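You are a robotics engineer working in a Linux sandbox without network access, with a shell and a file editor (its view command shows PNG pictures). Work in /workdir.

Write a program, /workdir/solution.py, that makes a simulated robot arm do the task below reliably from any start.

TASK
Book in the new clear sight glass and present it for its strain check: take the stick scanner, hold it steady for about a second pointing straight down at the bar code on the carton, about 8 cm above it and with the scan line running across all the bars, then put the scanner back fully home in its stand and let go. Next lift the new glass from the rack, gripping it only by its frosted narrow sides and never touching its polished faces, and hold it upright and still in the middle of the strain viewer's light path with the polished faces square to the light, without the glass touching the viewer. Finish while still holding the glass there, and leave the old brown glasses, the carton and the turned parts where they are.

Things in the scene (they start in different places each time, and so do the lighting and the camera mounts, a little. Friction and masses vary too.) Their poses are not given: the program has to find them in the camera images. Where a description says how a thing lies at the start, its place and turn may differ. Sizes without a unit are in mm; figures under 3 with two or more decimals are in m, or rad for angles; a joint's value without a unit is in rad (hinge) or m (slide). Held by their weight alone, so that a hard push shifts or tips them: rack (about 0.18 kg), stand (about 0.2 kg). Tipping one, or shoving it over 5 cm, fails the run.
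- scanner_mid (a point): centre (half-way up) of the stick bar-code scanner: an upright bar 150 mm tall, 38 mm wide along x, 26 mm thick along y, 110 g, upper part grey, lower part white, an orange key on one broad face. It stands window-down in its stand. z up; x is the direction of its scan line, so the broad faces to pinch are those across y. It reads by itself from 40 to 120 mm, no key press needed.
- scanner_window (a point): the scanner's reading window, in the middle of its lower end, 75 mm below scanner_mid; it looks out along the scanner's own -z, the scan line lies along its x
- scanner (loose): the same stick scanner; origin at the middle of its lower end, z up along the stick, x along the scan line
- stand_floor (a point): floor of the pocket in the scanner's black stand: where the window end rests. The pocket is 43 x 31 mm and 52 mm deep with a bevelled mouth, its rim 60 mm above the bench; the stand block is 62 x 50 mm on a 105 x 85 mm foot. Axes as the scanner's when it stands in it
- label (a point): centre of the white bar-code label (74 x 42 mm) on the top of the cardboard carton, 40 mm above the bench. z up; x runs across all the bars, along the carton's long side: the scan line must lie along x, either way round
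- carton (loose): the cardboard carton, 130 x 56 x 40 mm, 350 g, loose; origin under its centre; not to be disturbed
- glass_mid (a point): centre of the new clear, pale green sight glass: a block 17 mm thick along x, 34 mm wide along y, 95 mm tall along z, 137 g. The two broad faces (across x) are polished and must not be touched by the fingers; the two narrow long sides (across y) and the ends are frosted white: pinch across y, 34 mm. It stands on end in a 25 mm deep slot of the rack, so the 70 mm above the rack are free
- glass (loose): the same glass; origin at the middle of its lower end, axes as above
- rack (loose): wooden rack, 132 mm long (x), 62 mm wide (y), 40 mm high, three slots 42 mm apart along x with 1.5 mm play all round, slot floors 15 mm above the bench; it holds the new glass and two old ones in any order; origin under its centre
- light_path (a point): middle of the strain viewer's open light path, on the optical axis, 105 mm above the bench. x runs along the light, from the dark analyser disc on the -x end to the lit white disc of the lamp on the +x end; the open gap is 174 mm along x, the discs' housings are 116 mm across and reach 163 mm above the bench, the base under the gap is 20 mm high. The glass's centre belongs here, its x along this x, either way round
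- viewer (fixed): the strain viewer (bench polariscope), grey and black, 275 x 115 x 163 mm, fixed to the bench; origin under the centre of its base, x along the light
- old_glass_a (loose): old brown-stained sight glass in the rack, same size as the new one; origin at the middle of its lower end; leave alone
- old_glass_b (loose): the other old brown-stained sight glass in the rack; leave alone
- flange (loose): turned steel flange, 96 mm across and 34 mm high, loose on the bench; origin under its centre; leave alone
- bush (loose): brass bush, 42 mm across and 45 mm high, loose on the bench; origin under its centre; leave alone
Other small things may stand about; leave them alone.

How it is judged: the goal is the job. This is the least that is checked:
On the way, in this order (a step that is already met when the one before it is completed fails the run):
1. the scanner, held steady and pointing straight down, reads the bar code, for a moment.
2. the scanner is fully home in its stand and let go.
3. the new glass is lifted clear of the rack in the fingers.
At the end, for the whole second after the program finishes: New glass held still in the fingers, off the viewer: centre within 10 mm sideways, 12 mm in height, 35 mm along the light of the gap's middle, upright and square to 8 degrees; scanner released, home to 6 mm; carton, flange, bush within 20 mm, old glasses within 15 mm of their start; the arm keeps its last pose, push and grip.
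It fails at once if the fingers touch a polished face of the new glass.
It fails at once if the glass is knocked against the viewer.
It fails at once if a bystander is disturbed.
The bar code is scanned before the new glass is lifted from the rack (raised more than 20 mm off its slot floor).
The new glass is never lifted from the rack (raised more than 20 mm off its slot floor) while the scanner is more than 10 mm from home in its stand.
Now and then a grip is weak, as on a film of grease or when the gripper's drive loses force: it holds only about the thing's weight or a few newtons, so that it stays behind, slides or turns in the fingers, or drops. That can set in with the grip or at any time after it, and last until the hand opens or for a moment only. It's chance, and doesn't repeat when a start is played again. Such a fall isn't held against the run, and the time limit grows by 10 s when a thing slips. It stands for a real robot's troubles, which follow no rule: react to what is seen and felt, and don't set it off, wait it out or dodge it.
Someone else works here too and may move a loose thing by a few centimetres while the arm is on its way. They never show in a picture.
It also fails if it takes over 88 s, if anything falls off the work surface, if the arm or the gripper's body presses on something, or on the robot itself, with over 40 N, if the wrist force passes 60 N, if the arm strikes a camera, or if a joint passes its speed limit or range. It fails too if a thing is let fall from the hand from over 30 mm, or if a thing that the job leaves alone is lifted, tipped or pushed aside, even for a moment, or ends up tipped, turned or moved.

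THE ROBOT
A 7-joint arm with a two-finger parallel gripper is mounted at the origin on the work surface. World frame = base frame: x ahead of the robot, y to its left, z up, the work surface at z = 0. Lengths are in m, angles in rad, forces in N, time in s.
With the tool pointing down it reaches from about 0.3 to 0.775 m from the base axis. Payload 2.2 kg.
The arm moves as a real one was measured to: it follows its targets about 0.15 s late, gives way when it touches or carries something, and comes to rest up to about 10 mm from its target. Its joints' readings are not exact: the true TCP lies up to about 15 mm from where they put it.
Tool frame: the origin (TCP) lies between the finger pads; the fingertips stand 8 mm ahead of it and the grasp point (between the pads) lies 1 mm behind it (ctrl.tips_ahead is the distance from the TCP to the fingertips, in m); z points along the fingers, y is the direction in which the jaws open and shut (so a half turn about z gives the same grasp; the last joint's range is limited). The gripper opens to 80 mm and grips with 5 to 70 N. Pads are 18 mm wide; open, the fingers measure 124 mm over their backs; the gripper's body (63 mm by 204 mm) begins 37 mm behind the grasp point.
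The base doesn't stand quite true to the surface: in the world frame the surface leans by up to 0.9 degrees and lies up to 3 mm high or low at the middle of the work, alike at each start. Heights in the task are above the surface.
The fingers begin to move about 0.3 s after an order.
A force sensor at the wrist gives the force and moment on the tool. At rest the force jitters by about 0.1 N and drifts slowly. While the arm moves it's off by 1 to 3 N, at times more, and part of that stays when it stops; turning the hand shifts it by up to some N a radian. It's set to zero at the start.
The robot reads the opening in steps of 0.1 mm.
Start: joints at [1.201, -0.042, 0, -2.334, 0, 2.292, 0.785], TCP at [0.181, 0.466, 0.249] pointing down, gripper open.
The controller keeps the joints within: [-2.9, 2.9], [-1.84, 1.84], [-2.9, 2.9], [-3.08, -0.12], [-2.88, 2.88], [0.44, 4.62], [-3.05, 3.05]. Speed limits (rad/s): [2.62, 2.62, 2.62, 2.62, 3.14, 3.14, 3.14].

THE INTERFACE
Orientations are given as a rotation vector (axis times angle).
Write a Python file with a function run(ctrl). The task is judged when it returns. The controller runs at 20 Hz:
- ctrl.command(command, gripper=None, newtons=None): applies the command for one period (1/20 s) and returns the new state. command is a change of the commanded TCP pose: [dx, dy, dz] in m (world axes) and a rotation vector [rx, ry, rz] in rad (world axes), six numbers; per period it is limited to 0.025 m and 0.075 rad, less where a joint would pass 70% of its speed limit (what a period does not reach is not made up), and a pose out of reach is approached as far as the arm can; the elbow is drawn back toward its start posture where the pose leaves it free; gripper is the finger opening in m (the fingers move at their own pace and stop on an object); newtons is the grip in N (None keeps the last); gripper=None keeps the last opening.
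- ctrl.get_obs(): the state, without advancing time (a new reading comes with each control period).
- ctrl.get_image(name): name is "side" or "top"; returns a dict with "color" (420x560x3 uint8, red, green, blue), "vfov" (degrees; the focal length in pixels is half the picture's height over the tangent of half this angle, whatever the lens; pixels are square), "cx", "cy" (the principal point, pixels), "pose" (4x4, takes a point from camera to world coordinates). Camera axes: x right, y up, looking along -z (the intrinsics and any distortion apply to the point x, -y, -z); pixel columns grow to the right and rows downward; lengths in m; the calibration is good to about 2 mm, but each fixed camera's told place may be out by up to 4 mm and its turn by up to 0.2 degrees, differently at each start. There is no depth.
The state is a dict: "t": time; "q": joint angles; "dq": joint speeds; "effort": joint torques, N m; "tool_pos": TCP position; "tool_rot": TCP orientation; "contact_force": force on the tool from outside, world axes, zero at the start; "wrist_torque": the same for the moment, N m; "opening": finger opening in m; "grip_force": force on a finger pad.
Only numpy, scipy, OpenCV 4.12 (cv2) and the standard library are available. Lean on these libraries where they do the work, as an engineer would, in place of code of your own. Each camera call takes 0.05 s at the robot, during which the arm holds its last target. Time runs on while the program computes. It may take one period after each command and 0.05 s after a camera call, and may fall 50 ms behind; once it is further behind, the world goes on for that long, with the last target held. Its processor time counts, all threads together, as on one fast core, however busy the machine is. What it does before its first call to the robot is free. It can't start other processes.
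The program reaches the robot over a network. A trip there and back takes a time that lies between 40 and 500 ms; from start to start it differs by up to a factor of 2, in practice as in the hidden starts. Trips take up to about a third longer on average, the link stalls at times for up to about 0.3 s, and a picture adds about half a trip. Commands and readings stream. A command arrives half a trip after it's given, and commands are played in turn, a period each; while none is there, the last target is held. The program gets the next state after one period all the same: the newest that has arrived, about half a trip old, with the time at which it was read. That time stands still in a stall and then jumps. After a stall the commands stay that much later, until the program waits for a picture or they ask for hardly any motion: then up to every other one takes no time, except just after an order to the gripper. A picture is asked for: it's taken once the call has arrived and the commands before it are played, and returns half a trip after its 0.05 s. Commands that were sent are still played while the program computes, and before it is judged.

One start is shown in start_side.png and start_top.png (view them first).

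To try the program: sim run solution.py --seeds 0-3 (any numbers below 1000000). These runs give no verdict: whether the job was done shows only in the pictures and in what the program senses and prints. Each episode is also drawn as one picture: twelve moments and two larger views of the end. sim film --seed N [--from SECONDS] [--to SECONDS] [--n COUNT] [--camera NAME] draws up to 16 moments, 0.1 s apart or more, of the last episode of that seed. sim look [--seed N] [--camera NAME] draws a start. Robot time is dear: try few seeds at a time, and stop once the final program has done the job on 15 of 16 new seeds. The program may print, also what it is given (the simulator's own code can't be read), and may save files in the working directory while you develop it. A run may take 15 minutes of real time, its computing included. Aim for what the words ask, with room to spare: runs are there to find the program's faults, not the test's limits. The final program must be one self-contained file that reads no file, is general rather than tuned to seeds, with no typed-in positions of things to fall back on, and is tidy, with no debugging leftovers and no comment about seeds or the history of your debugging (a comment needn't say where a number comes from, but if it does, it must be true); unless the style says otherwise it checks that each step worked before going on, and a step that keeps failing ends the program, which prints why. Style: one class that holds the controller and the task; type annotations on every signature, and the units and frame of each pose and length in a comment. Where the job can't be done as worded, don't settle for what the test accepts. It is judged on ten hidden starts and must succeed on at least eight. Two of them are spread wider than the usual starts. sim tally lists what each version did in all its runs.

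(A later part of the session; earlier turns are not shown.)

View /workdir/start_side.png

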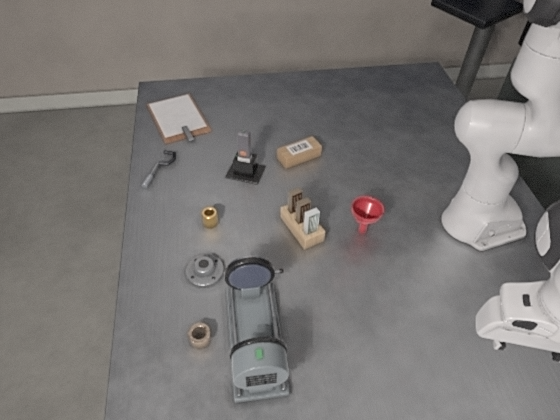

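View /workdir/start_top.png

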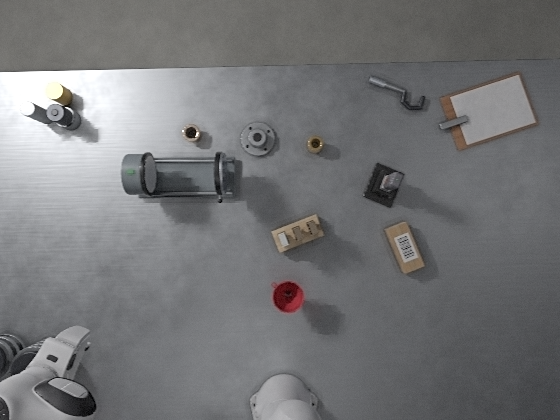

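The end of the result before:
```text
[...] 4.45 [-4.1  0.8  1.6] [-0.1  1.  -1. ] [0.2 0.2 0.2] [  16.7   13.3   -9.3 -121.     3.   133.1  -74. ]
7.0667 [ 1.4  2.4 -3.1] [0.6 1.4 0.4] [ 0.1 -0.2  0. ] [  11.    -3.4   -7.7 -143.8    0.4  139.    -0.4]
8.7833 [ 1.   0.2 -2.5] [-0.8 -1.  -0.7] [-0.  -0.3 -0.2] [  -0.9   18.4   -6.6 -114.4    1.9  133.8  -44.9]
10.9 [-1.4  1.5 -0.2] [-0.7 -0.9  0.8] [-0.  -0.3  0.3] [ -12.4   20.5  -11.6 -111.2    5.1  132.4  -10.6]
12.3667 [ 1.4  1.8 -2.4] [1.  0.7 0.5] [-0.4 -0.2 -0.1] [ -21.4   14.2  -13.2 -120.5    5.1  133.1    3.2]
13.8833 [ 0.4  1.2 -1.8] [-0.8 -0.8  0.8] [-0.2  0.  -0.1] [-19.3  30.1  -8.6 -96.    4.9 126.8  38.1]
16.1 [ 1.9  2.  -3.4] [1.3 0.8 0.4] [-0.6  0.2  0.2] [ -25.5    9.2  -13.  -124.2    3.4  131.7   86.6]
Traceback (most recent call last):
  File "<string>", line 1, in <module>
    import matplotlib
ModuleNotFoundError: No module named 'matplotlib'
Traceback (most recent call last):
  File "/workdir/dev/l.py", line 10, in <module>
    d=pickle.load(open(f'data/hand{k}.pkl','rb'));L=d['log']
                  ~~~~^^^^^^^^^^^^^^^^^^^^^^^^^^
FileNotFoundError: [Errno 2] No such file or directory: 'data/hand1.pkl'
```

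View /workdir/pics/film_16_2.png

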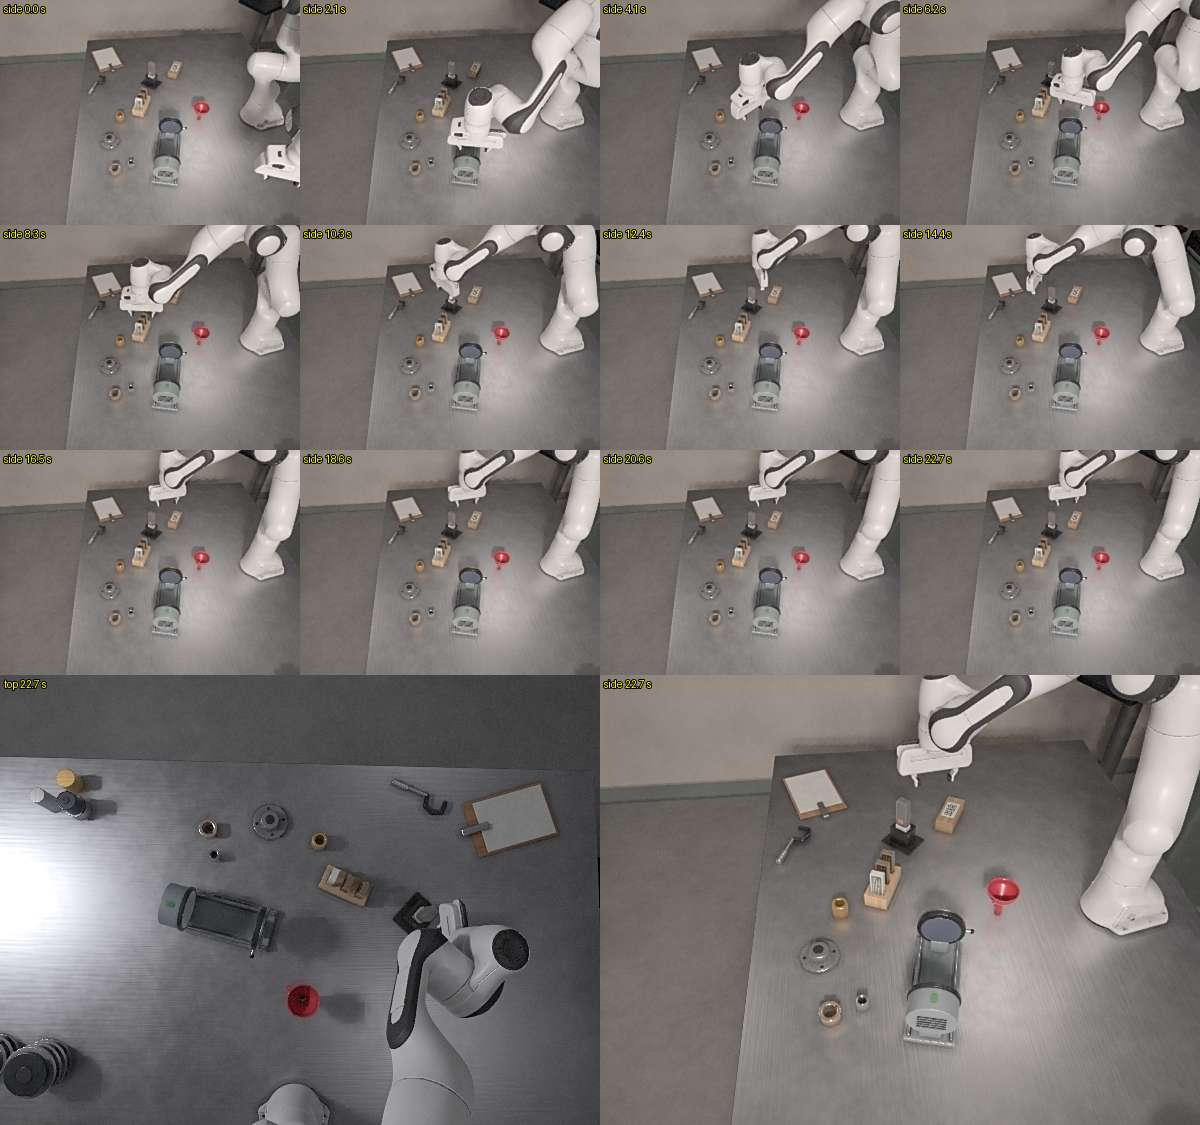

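```bash
cd /workdir; cat > dev/hand.py <<'E'
import numpy as np, pickle, os
from scipy.spatial.transform import Rotation as Ro
def down(yaw): return Ro.from_euler('z',yaw)*Ro.from_euler('x',np.pi)
def run(ctrl):
    o=ctrl.get_obs(); P=o['tool_pos'].copy(); R=Ro.from_rotvec(o['tool_rot']); log=[]; shots=[]
    def shot():
        t=ctrl.get_image('top'); ob=ctrl.get_obs()
        shots.append(dict(obs=ob,top=t,side=ctrl.get_image('side')))
    def go(p,r,g=None,v=0.35,wait=12):
        nonlocal P,R
        d=np.array(p)-P; w=(r*R.inv()).as_rotvec()
        n=int(max(np.linalg.norm(d)/v*1.5,np.linalg.norm(w)/1.2*1.5,0.5)*20)
        s=np.linspace(0,1,n+1); s=s*s*(3-2*s)
        for a in list(np.diff(s))+[0]*wait:
            P=P+a*d; R=Ro.from_rotvec(a*w)*R
            o=ctrl.command(np.r_[a*d,a*w],g); log.append((P.copy(),R.as_rotvec(),o))
    shot()
    k=int(abs(shots[0]['top']['pose'][0,3])*1e6)
    rng=np.random.default_rng(k)
    go([.3,.4,.26],R,wait=0)
    for (x,y,z,yaw,g) in [(.5,.3,.23,90,.034),(.55,.05,.23,125,.08),(.48,0,.2,70,.08),(.58,-.05,.2,95,.06),(.58,-.15,.2,45,.06),(.55,-.25,.2,20,.08),(.5,-.3,.27,-5,.03),(.6,-.3,.2,-35,.08),(.42,-.35,.25,-70,.026),(.5,-.05,.2,-100,.08)]:
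        go(np.array([x,y,z])+rng.uniform(-1,1,3)*[.04,.04,0],down(np.radians(yaw+rng.uniform(-12,12))),g)
        shot()
    pickle.dump(dict(log=log,shots=shots),open('/workdir/data/hand%d.pkl'%k,'wb'))
E
sim run dev/hand.py --seeds 20-24 | grep -v picture; ls data
cat > dev/ch.py <<'E'
import pickle,cv2,numpy as np
rows=[]
for k in (2,6,11):
  d=pickle.load(open(f'data/cap{k}.pkl','rb'))
  a=np.hstack([d['top'][0]['color'][150:300,60:450],d['side'][0]['color'][110:380,180:400][:150]]).astype(np.float32)
  Y=a@np.float32([.3,.59,.11]); W=(a[...,0]-a[...,2])*2+100
  rows+= [np.vstack([Y,W])]
cv2.imwrite('data/z.png',cv2.resize(np.clip(np.vstack(rows[:2]),0,255).astype(np.uint8),None,fx=3,fy=3,interpolation=cv2.INTER_NEAREST))
E
python3 dev/ch.py
```

View /workdir/data/z.png

```text
seed 20: ran (20.46 s)
  peaks (forces smoothed over 0.04 s; joint_speed as a share of its limit): {'wrist_N': 3.28, 'joint_speed': 0.52}
seed 21: ran (19.91 s)
  peaks (forces smoothed over 0.04 s; joint_speed as a share of its limit): {'wrist_N': 3.03, 'joint_speed': 0.52}
seed 22: ran (20.22 s)
  peaks (forces smoothed over 0.04 s; joint_speed as a share of its limit): {'wrist_N': 3.29, 'joint_speed': 0.45}
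seed 23: ran (20.22 s)
  peaks (forces smoothed over 0.04 s; joint_speed as a share of its limit): {'wrist_N': 3.29, 'joint_speed': 0.56}
seed 24: ran (20.24 s)
  peaks (forces smoothed over 0.04 s; joint_speed as a share of its limit): {'wrist_N': 3.25, 'joint_speed': 0.55}
5 run
cap0.pkl
cap1.pkl
cap10.pkl
cap11.pkl
cap12.pkl
cap13.pkl
cap2.pkl
cap3.pkl
cap4.pkl
cap5.pkl
cap6.pkl
cap7.pkl
cap8.pkl
cap9.pkl
h_side.png
h_top.png
hand0.pkl
hand440410.pkl
hand457112.pkl
hand457298.pkl
hand466311.pkl
hand466509.pkl
m0.png
m1.png
z.png
z2.png
```

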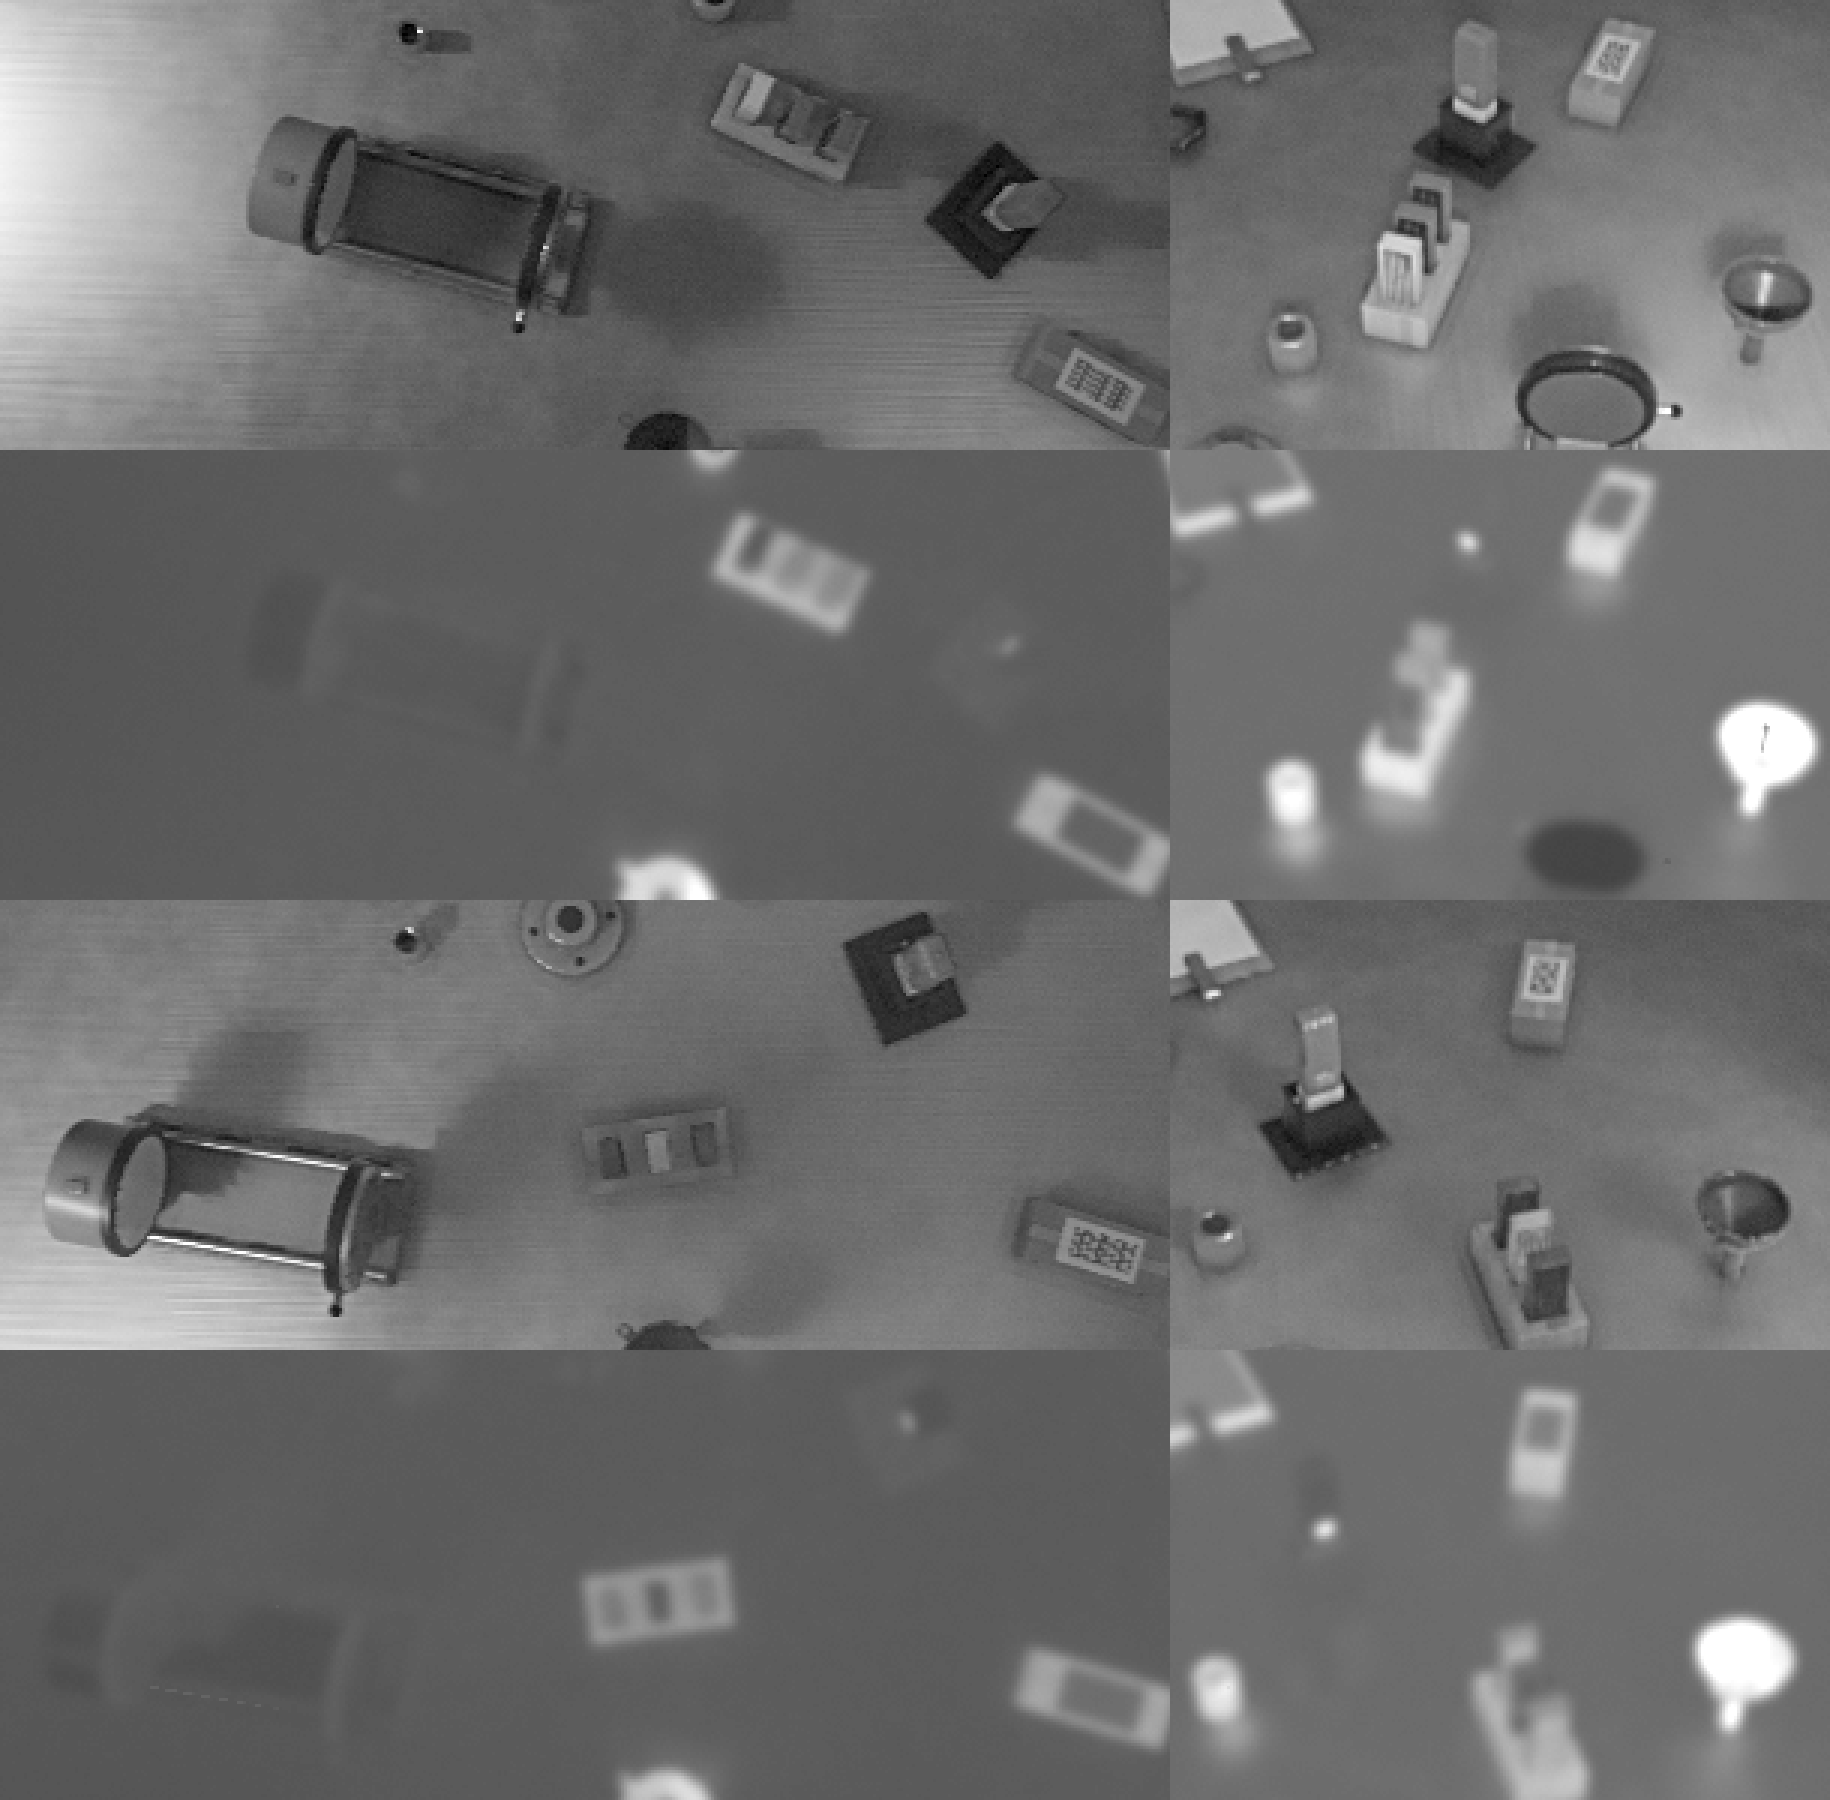

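```bash
cd /workdir; cat > dev/vis.py <<'E'
from __future__ import annotations
from typing import Any, Iterable, Sequence
import cv2
import numpy as np
from scipy.spatial import ConvexHull
Array = np.ndarray
Record = dict[str, Any]

def pose(xyz: Sequence[float] = (0, 0, 0), rotvec: Sequence[float] = (0, 0, 0)) -> Array:
    """4x4 pose from a translation (m) and a rotation vector (rad), both in the parent frame."""
    out = np.eye(4)
    out[:3, :3] = cv2.Rodrigues(np.array(rotvec, float))[0]
    out[:3, 3] = xyz
    return out

def planar(xy_yaw: Sequence[float], z: float = 0.0) -> Array:
    return pose((xy_yaw[0], xy_yaw[1], z), (0, 0, xy_yaw[2]))

def apply(frame: Array, points: Array) -> Array:
    return points @ frame[:3, :3].T + frame[:3, 3]

def box(size: Sequence[float], bottom: float = 0.0, x: float = 0.0, y: float = 0.0) -> Array:
    corners = np.array([(i, j, k) for i in (-.5, .5) for j in (-.5, .5) for k in (0, 1)])
    return corners * size + (x, y, bottom)

def drum(radius: float, start: float, end: float, height: float = 0.105) -> Array:
    turn = np.linspace(0, 2 * np.pi, 28, endpoint=False)
    return np.array([(x, radius * np.cos(a), height + radius * np.sin(a)) for x in (start, end) for a in turn])

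BRIGHT, WARM, GREEN = range(3)

def solid(vertices: Array, *cues: tuple[int, int], group: str = "", below: float = np.inf, above: float=-np.inf) -> Record:
    planes = np.unique(ConvexHull(vertices).equations.round(5), axis=0)
    return dict(vertices=vertices, planes=planes, cues=cues, group=group, span=(above,below))

LIGHT, DARK, WOODEN, COOL, GREENISH = (BRIGHT, 1), (BRIGHT, -1), (WARM, 1), (WARM, -1), (GREEN, 1)

def mirror(points, axes):
    p=np.array(points,float)
    for a in axes:
        q=p.copy(); q[:,a]*=-1; p=np.vstack([p,q])
    return p

SHAPE=dict(foot=.008,wx=.038,wy=.026,wz=.068,gx=.036,gy=.024,
  a0=-.103,a1=-.087,ar=.058,l0=.087,l1=.099,lr=.058,sx=.127,sl=.020,sw=.012,sz=.157,sh=.006,dr=.047,hr=.054,h1=.15,wr=.047,
  capr=.042,capx=.088,capy=.09,capz=0.,captx=0.,capty=0.,
  cylr=.044,cyl0=-.21,cyl1=-.15)
for i,p in enumerate([(.016,.096,-.037),(.02,.101,-.045),(.02,.100,-.085),(.016,.09,-.098),(.016,-.096,-.037),(.02,-.101,-.045),(.02,-.100,-.085),(.016,-.09,-.098)]):
    for a,v in zip('xyz',p): SHAPE[f'b{i}{a}']=v
for i,p in enumerate([(.009,.007,.008),(.009,.013,.008),(.0105,.024,-.037),(.0105,.010,-.037)]):
    for a,v in zip('xyz',p): SHAPE[f'f{i}{a}']=v
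def verts(S):
    turn=np.linspace(0,2*np.pi,28,endpoint=False); c,s=np.cos(turn),np.sin(turn)
    cap=np.array([(S['capx']+S['capr']*a,S['capy']+S['capr']*(a*S['captx']+b*S['capty'])-h,S['capz']+S['capr']*b) for h in (0,.001) for a,b in zip(c,s)])
    fing=mirror([[S[f'f{i}{a}'] for a in 'xyz'] for i in range(4)],[0])
    return dict(
 stand=[(box((.105,.085,S['foot'])),[DARK],dict(group='black')),(box((.062,.050,.060)),[DARK],dict(group='black'))],
 scanner=[(box((S['wx'],S['wy'],S['wz'])),[LIGHT],{}),(box((S['gx'],S['gy'],.150-S['wz']),S['wz']),[],{})],
 seated=[(box((S['wx'],S['wy'],S['wz']-.052),.052),[LIGHT],{}),(box((S['gx'],S['gy'],.150-S['wz']),S['wz']),[],{})],
 carton=[(box((.130,.056,.040)),[WOODEN],{}),(box((.074,.042,.0004),.040),[LIGHT,COOL],{})],
 rack=[(box((.132,.062,.040)),[WOODEN],{})],
 glass=[(box((.017,.034,.095)),[LIGHT],{})],
 racked=[(box((.017,.034,.070),.025),[LIGHT],{})],
 old=[(box((.017,.034,.070),.025),[],{})],
 viewer=[(drum(S['ar'],S['a0'],S['a1']),[DARK],dict(above=.07)),(drum(S['lr'],S['l0'],S['l1']),[DARK],dict(above=.07)),
         (drum(S['hr'],S['l1'],S['h1']),[],{}),(box((S['sl'],S['sw'],S['sh']),S['sz'],S['sx']),[GREENISH],{}),
         (drum(S['dr'],S['a1'],S['a1']+.0005),[LIGHT,COOL],dict(above=.07)),(drum(S['wr'],S['l0']-.0005,S['l0']),[LIGHT],{})],
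 hand=[(mirror([[S[f'b{i}{a}'] for a in 'xyz'] for i in range(8)],[0]),[LIGHT],dict(group='white',above=-.08))],
 finger=[(fing,[LIGHT],dict(group='white'))],
 cap=[(cap,[DARK],{})])
def models(S):
    return {k:[solid(v,*c,**kw) for v,c,kw in l] for k,l in verts(S).items()}

DH = ((0, .333, 0), (0, 0, -1), (0, .316, 1), (.0825, 0, 1), (-.0825, .384, -1), (0, 0, 1), (.088, 0, 1))
LINKS = [pose((a, 0, 0), (turn * np.pi / 2, 0, 0)) @ pose((0, 0, d)) for a, d, turn in DH]
TOOL = pose((0, 0, .2104), (0, 0, -np.pi / 4))
def arm_frames(q: Array) -> list[Array]:
    frames = [np.eye(4)]
    for link, angle in zip(LINKS, q):
        frames.append(frames[-1] @ link @ pose(rotvec=(0, 0, angle)))
    return frames[1:] + [frames[-1] @ TOOL]

def prepare(image: Record, name: str) -> Record:
    rgb = image["color"].astype(np.float32)
    red, green, blue = cv2.split(rgb)
    grey = cv2.GaussianBlur(.299 * red + .587 * green + .114 * blue, (0, 0), .6)
    channels = np.dstack([grey, red - blue, green - (red + blue) / 2])
    focal = rgb.shape[0] / 2 / np.tan(np.radians(image["vfov"]) / 2)
    return dict(name=name, channels=channels, focal=focal, centre=np.array([image["cx"], image["cy"]]),
                pose=np.array(image["pose"]) @ np.diag([1., -1, -1, 1]), rgb=image['color'])

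def project(view: Record, camera: Array, points: Array) -> Array:
    local = (points - camera[:3, 3]) @ camera[:3, :3]
    return view["centre"] + view["focal"] * local[..., :2] / local[..., 2:]

def read(view: Record, pixels: Array) -> Array:
    flat = pixels.reshape(-1, pixels.shape[-2], 2).astype(np.float32)
    values = cv2.remap(view["channels"], flat, None, cv2.INTER_LINEAR, borderMode=cv2.BORDER_REPLICATE)
    return values.reshape(*pixels.shape[:-1], 3)

def crossing(part: Record, frame: Array, eye: Array, points: Array) -> Array:
    """Distance (m) from the eye at which each ray to a point enters the solid, relative to the point; inf if it misses."""
    origin = (eye - frame[:3, 3]) @ frame[:3, :3]
    rays = (points - eye) @ frame[:3, :3]
    length = np.linalg.norm(rays, axis=1)
    normals, offsets = part["planes"][:, :3], part["planes"][:, 3]
    slope = rays @ normals.T + 1e-12
    hit = -(normals @ origin + offsets + 1e-4) / slope
    enter = np.where(slope < 0, hit, -np.inf).max(1)
    leave = np.where(slope > 0, hit, np.inf).min(1)
    return np.where(enter < leave, (enter - 1) * length, np.inf)

def outline(view, camera, bodies, wanted, M):
    """bodies: name -> (model name, frame)"""
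    rows = []
    for name in wanted:
        model, frame = bodies[name]
        for k,part in enumerate(M[model]):
            if not part["cues"]: continue
            corners = project(view, camera, apply(frame, part["vertices"]))
            ring = cv2.convexHull(corners.astype(np.float32), returnPoints=False)[:, 0]
            ring = np.append(ring, ring[0])
            sides = np.diff(corners[ring], axis=0)
            lengths = np.linalg.norm(sides, axis=1) + 1e-9
            ends = np.cumsum(lengths)
            along = np.arange(.7, ends[-1], 1.4)
            side = np.searchsorted(ends, along)
            share = (1 - (ends[side] - along) / lengths[side])[:, None]
            local = part["vertices"][ring[side]] * (1 - share) + part["vertices"][ring[side + 1]] * share
            normal = (sides / lengths[:, None])[side][:, ::-1] * (1, -1)
            world = apply(frame, local)
            pixel = project(view, camera, world)
            keep = (local[:, 2] > part["span"][0]) & (local[:, 2] < part["span"][1])
            keep &= ((pixel > 4) & (pixel < np.array(view["channels"].shape[1::-1]) - 5)).all(1)
            low,high=corners.min(0),corners.max(0)
            for other_name, (other_model, other_frame) in bodies.items():
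                for other in M[other_model]:
                    if other is part and other_name == name: continue
                    c=project(view, camera, apply(other_frame, other["vertices"]))
                    if (c.min(0)>high).any() or (c.max(0)<low).any(): continue
                    depth = crossing(other, other_frame, camera[:3, 3], world)
                    keep &= depth > (1.0 if part["group"] and part["group"] == other["group"] else -.002)
            for channel, sign in part["cues"]:
                n=int(keep.sum())
                rows.append(dict(body=np.full(n,name,object),local=local[keep],pixel=pixel[keep],normal=normal[keep],channel=np.full(n,channel),sign=np.full(n,sign),
                   part=np.full(n,k),i=ring[side][keep],j=ring[side+1][keep],share=share[keep]))
    return {key: np.concatenate([row[key] for row in rows]) for key in rows[0]}

HALF_STEP = np.array([1.0, 2.0, 2.0])
FULL_STEP = np.array([.16, .16, .10])
def contrast(view, edges, shifts):
    """shifts (...,N or 1,2) -> raw step, strength"""
    step = edges["normal"] * HALF_STEP[edges["channel"], None]
    inside, outside = read(view, edges["pixel"] + shifts - step), read(view, edges["pixel"] + shifts + step)
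    index = np.arange(len(step))
    raw = (inside - outside)[..., index, edges["channel"]] * edges["sign"]
    level = (inside[..., BRIGHT] + outside[..., BRIGHT]) / 2 + 10
    return raw, np.tanh(raw / level / FULL_STEP[edges["channel"]])

def match(view, edges, shift=np.zeros(2), reach=1.75):
    offsets = np.arange(-reach, reach + .01, .25)
    raw, strength = contrast(view, edges, shift + offsets[:, None, None] * edges["normal"])
    index = np.arange(raw.shape[1])
    peak = raw.argmax(0)
    weights = np.maximum(raw - .7 * raw.max(0), 0) + 1e-9
    found = (weights * offsets[:, None]).sum(0) / weights.sum(0)
    quality = np.where((peak > 0) & (peak < len(offsets) - 1), strength[peak, index], 0).clip(0)
    return dict(edges, seen=edges["pixel"] + shift + found[:, None] * edges["normal"], quality=quality)

def grid(radius, step):
    ticks = np.arange(-round(radius / step), round(radius / step) + 1) * step
    return np.stack(np.meshgrid(ticks, ticks), -1).reshape(-1, 2)
E
cat > dev/est.py <<'E'
from vis import *
import pickle,glob,time,json,os
deg=np.radians(1)
SIG=dict(top=[.0025]*3+[.12*deg]*3,side=[.0025]*3+[.12*deg]*3,bench=[.002,.5*deg,.5*deg],joints=[.5*deg]*7,slop=[.0007]*3+[.1*deg]*3,
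  stand=[.02,.02,.2],rack=[.02,.02,.2],carton=[.02,.02,.2],viewer=[.02,.02,.2],scanner=[.0012,.0012,.02],glass=[.0007,.0007,.02])
IDX={};n=0
for k,v in SIG.items(): IDX[k]=slice(n,n+len(v)); n+=len(v)
S0=dict(SHAPE)
if os.path.exists('dev/shape.json'): S0.update(json.load(open('dev/shape.json')))
class Est:
    def __init__(s,S=S0):
        s.M=models(S); s.x=np.zeros(n); s.P=np.diag(np.concatenate(list(SIG.values()))**2); s.slot=0; s.obs=None
    def camera(s,view,x):
        c=x[IDX[view['name']]]; T=view['pose']@pose(rotvec=c[3:]); T[:3,3]+=c[:3]; return T
    def bench(s,x):
        b=x[IDX['bench']]; return pose((.5,0,b[0]),(b[1],b[2],0))@pose((-.5,0,0))
    def bodies(s,x,obs=None):
        B=s.bench(x); o={k:(k,B@planar(x[IDX[k]])) for k in ('stand','rack','carton','viewer')}
        o['scanner']=('seated',o['stand'][1]@planar(x[IDX['scanner']],.008))
        for k in (-1,0,1):
            T=o['rack'][1]@pose((.042*k,0,.015))
            if k==s.slot: o['glass']=('racked',T@planar(x[IDX['glass']]))
            else: o[f'old{k}']=('old',T)
        if obs is not None:
            F=arm_frames(obs['q']+x[IDX['joints']]); sl=x[IDX['slop']]; H=F[7]@pose(sl[:3],sl[3:])
            o['hand']=('hand',H); o['cap']=('cap',H@np.linalg.inv(F[7])@F[5])
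            o['left']=('finger',H@pose((0,obs['opening']/2,0))); o['right']=('finger',H@pose((0,-obs['opening']/2,0),(0,0,np.pi)))
        return o
    def edges(s,view,wanted,x=None,alone=False):
        x=s.x if x is None else x
        b=s.bodies(x,view.get('obs'))
        if alone: b={k:b[k] for k in alone}
        return outline(view,s.camera(view,x),b,wanted,s.M)
    def search(s,views,name,wanted,centre,radius,yaws,step=.003,alone=None):
        best=(-9,None); moves=grid(radius,step)
        for yaw in yaws:
            x=s.x.copy(); x[IDX[name]]=*centre(yaw),yaw; tot=0;cnt=0
            for v in views:
                e=s.edges(v,wanted,x,alone or wanted)
                if not len(e['sign']): continue
                cam=s.camera(v,x); mid=np.r_[centre(yaw),.04]
                sh=project(v,cam,mid+np.c_[moves,0*moves[:,0]])-project(v,cam,mid)
                tot=tot+contrast(v,e,sh[:,None])[1].sum(1); cnt+=len(e['sign'])
            k=np.argmax(tot)
            if tot[k]/cnt>best[0]: best=(tot[k]/cnt,np.r_[centre(yaw)+moves[k],yaw])
        return best
    def peaks(s,view,score,z,count):
        out=[]; score=score.copy(); cam=s.camera(view,s.x)
        v,u=np.indices(score.shape); rays=np.dstack([(u-view['centre'][0])/view['focal'],(v-view['centre'][1])/view['focal'],np.ones(u.shape)])@cam[:3,:3].T
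        xy=(cam[:3,3]+rays*((z-cam[2,3])/rays[...,2:]))[...,:2]; r=np.linalg.norm(xy,axis=2)
        score[(r<.27)|(r>.82)|(xy[...,0]<.2)]=-np.inf
        for _ in range(count):
            p=xy.reshape(-1,2)[score.argmax()]; out.append(p); score[np.linalg.norm(xy-p,axis=2)<.05]=-np.inf
        return out
    def align(s,view,wanted,radius):
        e=s.edges(view,wanted); sh=np.zeros(2)
        if not len(e['sign']): return None
        if radius:
            g=grid(radius,1.); sh=g[contrast(view,e,g[:,None])[1].sum(1).argmax()]
        return view,match(view,e,sh)
    def resid(s,x,ms):
        out=[];cache={}
        for v,m in ms:
            if id(v.get('obs')) not in cache: cache[id(v.get('obs'))]=s.bodies(x,v.get('obs'))
            b=cache[id(v.get('obs'))]; w=np.empty_like(m['local'])
            for k,i in m['groups'].items(): w[i]=apply(b[k][1],m['local'][i])
            out.append(((project(v,s.camera(v,x),w)-m['seen'])*m['normal']).sum(1))
        return np.concatenate(out)
    def update(s,jobs,rounds=3):
        x0=s.x.copy(); I0=np.linalg.inv(s.P)
        for it in range(rounds):
            ms=[s.align(v,w,r if it==0 else 0) for v,w,r in jobs]; ms=[m for m in ms if m]
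            for v,m in ms: m['groups']={k:np.flatnonzero(m['body']==k) for k in set(m['body'])}
            q=np.concatenate([m['quality']**2/np.where(m['channel']==0,1.,2.)**2 for v,m in ms])
            r=s.resid(s.x,ms); J=np.array([s.resid(s.x+1e-5*e,ms)-r for e in np.eye(n)]).T/1e-5
            d=np.zeros(n); w=q
            for _ in range(6):
                I=I0+J.T@(w[:,None]*J); d=np.linalg.solve(I,I0@(x0-s.x)-J.T@(w*r)); w=q/(1+((r+J@d)/.6)**2)
            s.x=s.x+d
        s.P=np.linalg.inv(I); s.ms=ms
    def survey(s,top,side):
        ch=top['channels']; B=lambda a,k:cv2.GaussianBlur(a,(0,0),k); sc={}
        half=np.arange(0,np.pi,7.5*deg)
        warm=np.clip((ch[...,1]-np.median(ch[...,1]))/(ch[...,0]+10),0,.25)*(ch[...,2]>-.1*ch[...,0])
        seeds=s.peaks(top,B(warm,9),.04,4)
        L=np.log(ch[...,0]+10)
        for name,wanted,sd in (('carton',['carton'],seeds),('rack',['rack'],seeds),('stand',['stand','scanner'],s.peaks(top,B(L,25)-B(L,9),.02,4))):
            if name=='rack': sd=[p for p in sd if np.linalg.norm(p-s.x[IDX['carton']][:2])>.045]
            res=sorted([s.search([top],name,wanted,lambda y:p,.027,half) for p in sd],key=lambda r:-r[0]); s.x[IDX[name]]=res[0][1]; sc[name]=[round(float(r[0]),2) for r in res[:2]]
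        p=s.peaks(top,B(ch[...,2],1.5)-B(ch[...,2],8),.16,1)[0]
        r=s.search([top],'viewer',['viewer'],lambda y:p-.127*np.array([np.cos(y),np.sin(y)]),.009,np.arange(0,2*np.pi,3*deg)); s.x[IDX['viewer']]=r[1]; sc['viewer']=round(float(r[0]),2)
        tops=apply(s.bodies(s.x)['rack'][1],np.array([(.042*k,0,.11) for k in (-1,0,1)]))
        v=read(top,project(top,s.camera(top,s.x),tops)[None])[0]; s.slot=int(np.argmax(v[:,0]-v[:,1]))-1; sc['slot']=(v[:,0]-v[:,1]).round()
        W=['stand','scanner','rack','glass','carton','viewer']
        s.update([(top,W,0),(side,W,5)],4)
        return sc
    def loosen(s,name,sig):
        i=IDX[name]; s.P[i,:]=0; s.P[:,i]=0; s.P[i,i]=np.diag(np.square(sig))
def draw(E,view,wanted,c,size=60,k=5):
    e=match(view,E.edges(view,wanted)); u=project(view,E.camera(view,E.x),c).round().astype(int)
    im=cv2.copyMakeBorder(view['rgb'],300,300,300,300,0)[u[1]+300-size:u[1]+300+size,u[0]+300-size:u[0]+300+size,::-1]
    im=cv2.resize(np.clip(im*1.25,0,255).astype(np.uint8),None,fx=k,fy=k,interpolation=cv2.INTER_CUBIC)
    for p,q in zip(e['pixel'],e['quality']): cv2.circle(im,tuple(((p-u+size+.5)*k).astype(int)),1,(0,255,0) if q>.5 else (0,0,255),-1)
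    return im
def starts():
    for f in sorted(glob.glob('data/cap*.pkl')):
        d=pickle.load(open(f,'rb')); yield f,prepare(d['top'][0],'top'),prepare(d['side'][0],'side'),[]
    for f in sorted(glob.glob('data/hand*.pkl')):
        d=pickle.load(open(f,'rb'))['shots']; yield f,prepare(d[0]['top'],'top'),prepare(d[0]['side'],'side'),[[dict(prepare(s[c],c),obs=s['obs']) for c in ('top','side')] for s in d[1:]]
if __name__=='__main__':
    np.set_printoptions(precision=1,suppress=True,linewidth=220); rows=[]; X=[]
    for f,top,side,sh in starts():
        E=Est(); t=time.time(); sc=E.survey(top,side); X.append((E.x,E.P,E.slot))
        print(f,round(time.time()-t,2),sc,E.x[IDX['bench']]*[1e3,57,57],E.x[IDX['scanner']]*[1e3,1e3,57],E.x[IDX['glass']]*[1e3,1e3,57])
        b=E.bodies(E.x); W=['stand','scanner','rack','glass','carton','viewer']
        rows.append(np.hstack([draw(E,v,W,b[k][1][:3,3]+[0,0,z],sz,kk) for k,z,sz,kk in (('stand',.06,36,4),('rack',.05,36,4),('carton',.03,36,4),('viewer',.1,72,2)) for v in (top,side)]))
    for i in range(0,len(rows),7): cv2.imwrite(f'data/o{i//7}.png',np.vstack(rows[i:i+7]))
    pickle.dump(X,open('data/X.pkl','wb'))
    o=sh[0][0]['obs']; print(arm_frames(o['q'])[7],o['tool_pos']*1e3,arm_frames(o['q'])[7][:3,3]*1e3)
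E
export OMP_NUM_THREADS=1; python3 dev/est.py
```

View /workdir/data/o0.png

```text
data/cap0.pkl 2.14 {'carton': [0.52, 0.52], 'rack': [0.86, 0.85], 'stand': [0.96, 0.5], 'viewer': 0.87, 'slot': array([ 63., 142.,  64.], dtype=float32)} [ 0.1 -0.1 -0. ] [-1.   2.3 -0. ] [-0.1  0.2 -0.3]
data/cap1.pkl 2.14 {'carton': [0.58, 0.46], 'rack': [0.89, 0.89], 'stand': [0.98, 0.96], 'viewer': 0.77, 'slot': array([103., 211., 104.], dtype=float32)} [ 0.  -0.4 -0.3] [ 0.6  1.2 -0.2] [0.  0.2 0.1]
data/cap10.pkl 2.06 {'carton': [0.81, 0.81], 'rack': [0.91, 0.91], 'stand': [0.98, 0.52], 'viewer': 0.74, 'slot': array([ 74., 156.,  72.], dtype=float32)} [-0.7 -0.4 -0. ] [ 1.2 -2.  -0. ] [ 0.1  0.1 -0.1]
data/cap11.pkl 2.27 {'carton': [0.78, 0.42], 'rack': [0.9, 0.77], 'stand': [0.99, 0.6], 'viewer': 0.85, 'slot': array([137.,  59.,  58.], dtype=float32)} [-1.  -0.5 -0.4] [ 0.5  2.2 -0. ] [0.1 0.2 0.1]
data/cap12.pkl 2.3 {'carton': [0.49, 0.36], 'rack': [0.86, 0.86], 'stand': [0.95, 0.94], 'viewer': 0.81, 'slot': array([ 91., 198.,  93.], dtype=float32)} [-0.7 -0.4 -0.1] [ 0.6 -1.6 -0.1] [-0.   0.2  0.1]
data/cap13.pkl 2.39 {'carton': [0.57, 0.46], 'rack': [0.83, 0.6], 'stand': [0.98, 0.97], 'viewer': 0.83, 'slot': array([ 66.,  66., 141.], dtype=float32)} [ 0.1 -0.5 -0.4] [ 0.9  1.9 -0. ] [-0.  -0.   0.1]
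data/cap2.pkl 2.26 {'carton': [0.38, 0.34], 'rack': [0.87, 0.71], 'stand': [0.92, 0.5], 'viewer': 0.83, 'slot': array([ 63.,  61., 153.], dtype=float32)} [-1.3 -0.4 -0.6] [ 1.6 -1.7  0. ] [-0.   0.2 -0.1]
data/cap3.pkl 2.3 {'carton': [0.51, 0.41], 'rack': [0.89, 0.66], 'stand': [0.97, 0.51], 'viewer': 0.89, 'slot': array([ 68.,  67., 154.], dtype=float32)} [-0.8 -0.1  0.4] [ 0.8 -2.1 -0.1] [ 0.1  0.3 -0.1]
data/cap4.pkl 2.07 {'carton': [0.4, 0.4], 'rack': [0.9, 0.9], 'stand': [0.99, 0.96], 'viewer': 0.87, 'slot': array([ 65., 150.,  68.], dtype=float32)} [-0.1 -0.6 -0. ] [-0.2  2.4 -0.1] [-0.1  0.1  0.1]
data/cap5.pkl 2.25 {'carton': [0.5, 0.38], 'rack': [0.86, 0.86], 'stand': [0.68, 0.59], 'viewer': 0.75, 'slot': array([ 86., 189.,  94.], dtype=float32)} [ 0.4 -0.4 -0.3] [ 0.6  2.3 -0.1] [0.1 0.3 0.2]
data/cap6.pkl 2.29 {'carton': [0.47, 0.35], 'rack': [0.78, 0.78], 'stand': [0.96, 0.77], 'viewer': 0.79, 'slot': array([ 63., 123.,  61.], dtype=float32)} [-0.4 -0.6 -0.4] [-0.2  1.9 -0.1] [ 0.  -0.2  0.1]
data/cap7.pkl 2.25 {'carton': [0.41, 0.4], 'rack': [0.9, 0.9], 'stand': [0.97, 0.55], 'viewer': 0.9, 'slot': array([ 65., 153.,  68.], dtype=float32)} [-0.4 -0.5 -0.3] [ 1.1 -2.2 -0.1] [ 0.1  0.2 -0.1]
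data/cap8.pkl 2.23 {'carton': [0.42, 0.31], 'rack': [0.88, 0.71], 'stand': [0.98, 0.59], 'viewer': 0.87, 'slot': array([ 69.,  68., 153.], dtype=float32)} [ 0.3 -0.1 -0.3] [ 0.3  2.  -0.1] [-0.1  0.2 -0.1]
data/cap9.pkl 2.0 {'carton': [0.52, 0.46], 'rack': [0.87, 0.61], 'stand': [0.96, 0.94], 'viewer': 0.83, 'slot': array([151.,  67.,  70.], dtype=float32)} [-1.  -0.2 -0.4] [-0.2  2.2 -0.2] [ 0.1  0.1 -0.1]
data/hand0.pkl 2.01 {'carton': [0.38, 0.34], 'rack': [0.87, 0.71], 'stand': [0.92, 0.5], 'viewer': 0.83, 'slot': array([ 63.,  61., 153.], dtype=float32)} [-1.3 -0.3 -0.6] [ 1.6 -1.7  0. ] [-0.   0.2 -0.1]
data/hand440410.pkl 2.05 {'carton': [0.45, 0.42], 'rack': [0.87, 0.87], 'stand': [0.99, 0.76], 'viewer': 0.81, 'slot': array([ 71., 148.,  58.], dtype=float32)} [-0.6 -0.4 -0.3] [ 1.3 -2.   0.1] [ 0.1 -0.1 -0.1]
data/hand457112.pkl 1.74 {'carton': [0.81, 0.7], 'rack': [0.9, 0.84], 'stand': [0.97, 0.57], 'viewer': 0.83, 'slot': array([143.,  64.,  66.], dtype=float32)} [-0.1 -0.2 -0. ] [-0.3  2.2  0. ] [ 0.1  0.1 -0.1]
data/hand457298.pkl 2.16 {'carton': [0.62, 0.54], 'rack': [0.83, 0.74], 'stand': [0.96, 0.54], 'viewer': 0.88, 'slot': array([ 62.,  65., 146.], dtype=float32)} [-0.  -0.5 -0.4] [ 1.8 -1.8 -0. ] [-0.1  0.1 -0.2]
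data/hand466311.pkl 1.84 {'carton': [0.44, 0.38], 'rack': [0.81, 0.8], 'stand': [0.95, 0.76], 'viewer': 0.56, 'slot': array([148.,  67.,  66.], dtype=float32)} [ 0.  -0.2 -0.1] [-0.6  1.9 -0.1] [-0.   0.1 -0. ]
data/hand466509.pkl 2.26 {'carton': [0.41, 0.3], 'rack': [0.77, 0.71], 'stand': [0.58, 0.58], 'viewer': 0.89, 'slot': array([144.,  63.,  59.], dtype=float32)} [-1.  -0.6 -0.4] [-0.   1.6 -0. ] [ 0.1 -0.   0.1]
[[ 0.2  1.   0.   0.5]
 [ 1.  -0.2  0.   0.3]
 [ 0.   0.  -1.   0.2]
 [ 0.   0.   0.   1. ]] [531.5 293.5 228.3] [531.5 293.5 229.1]
```

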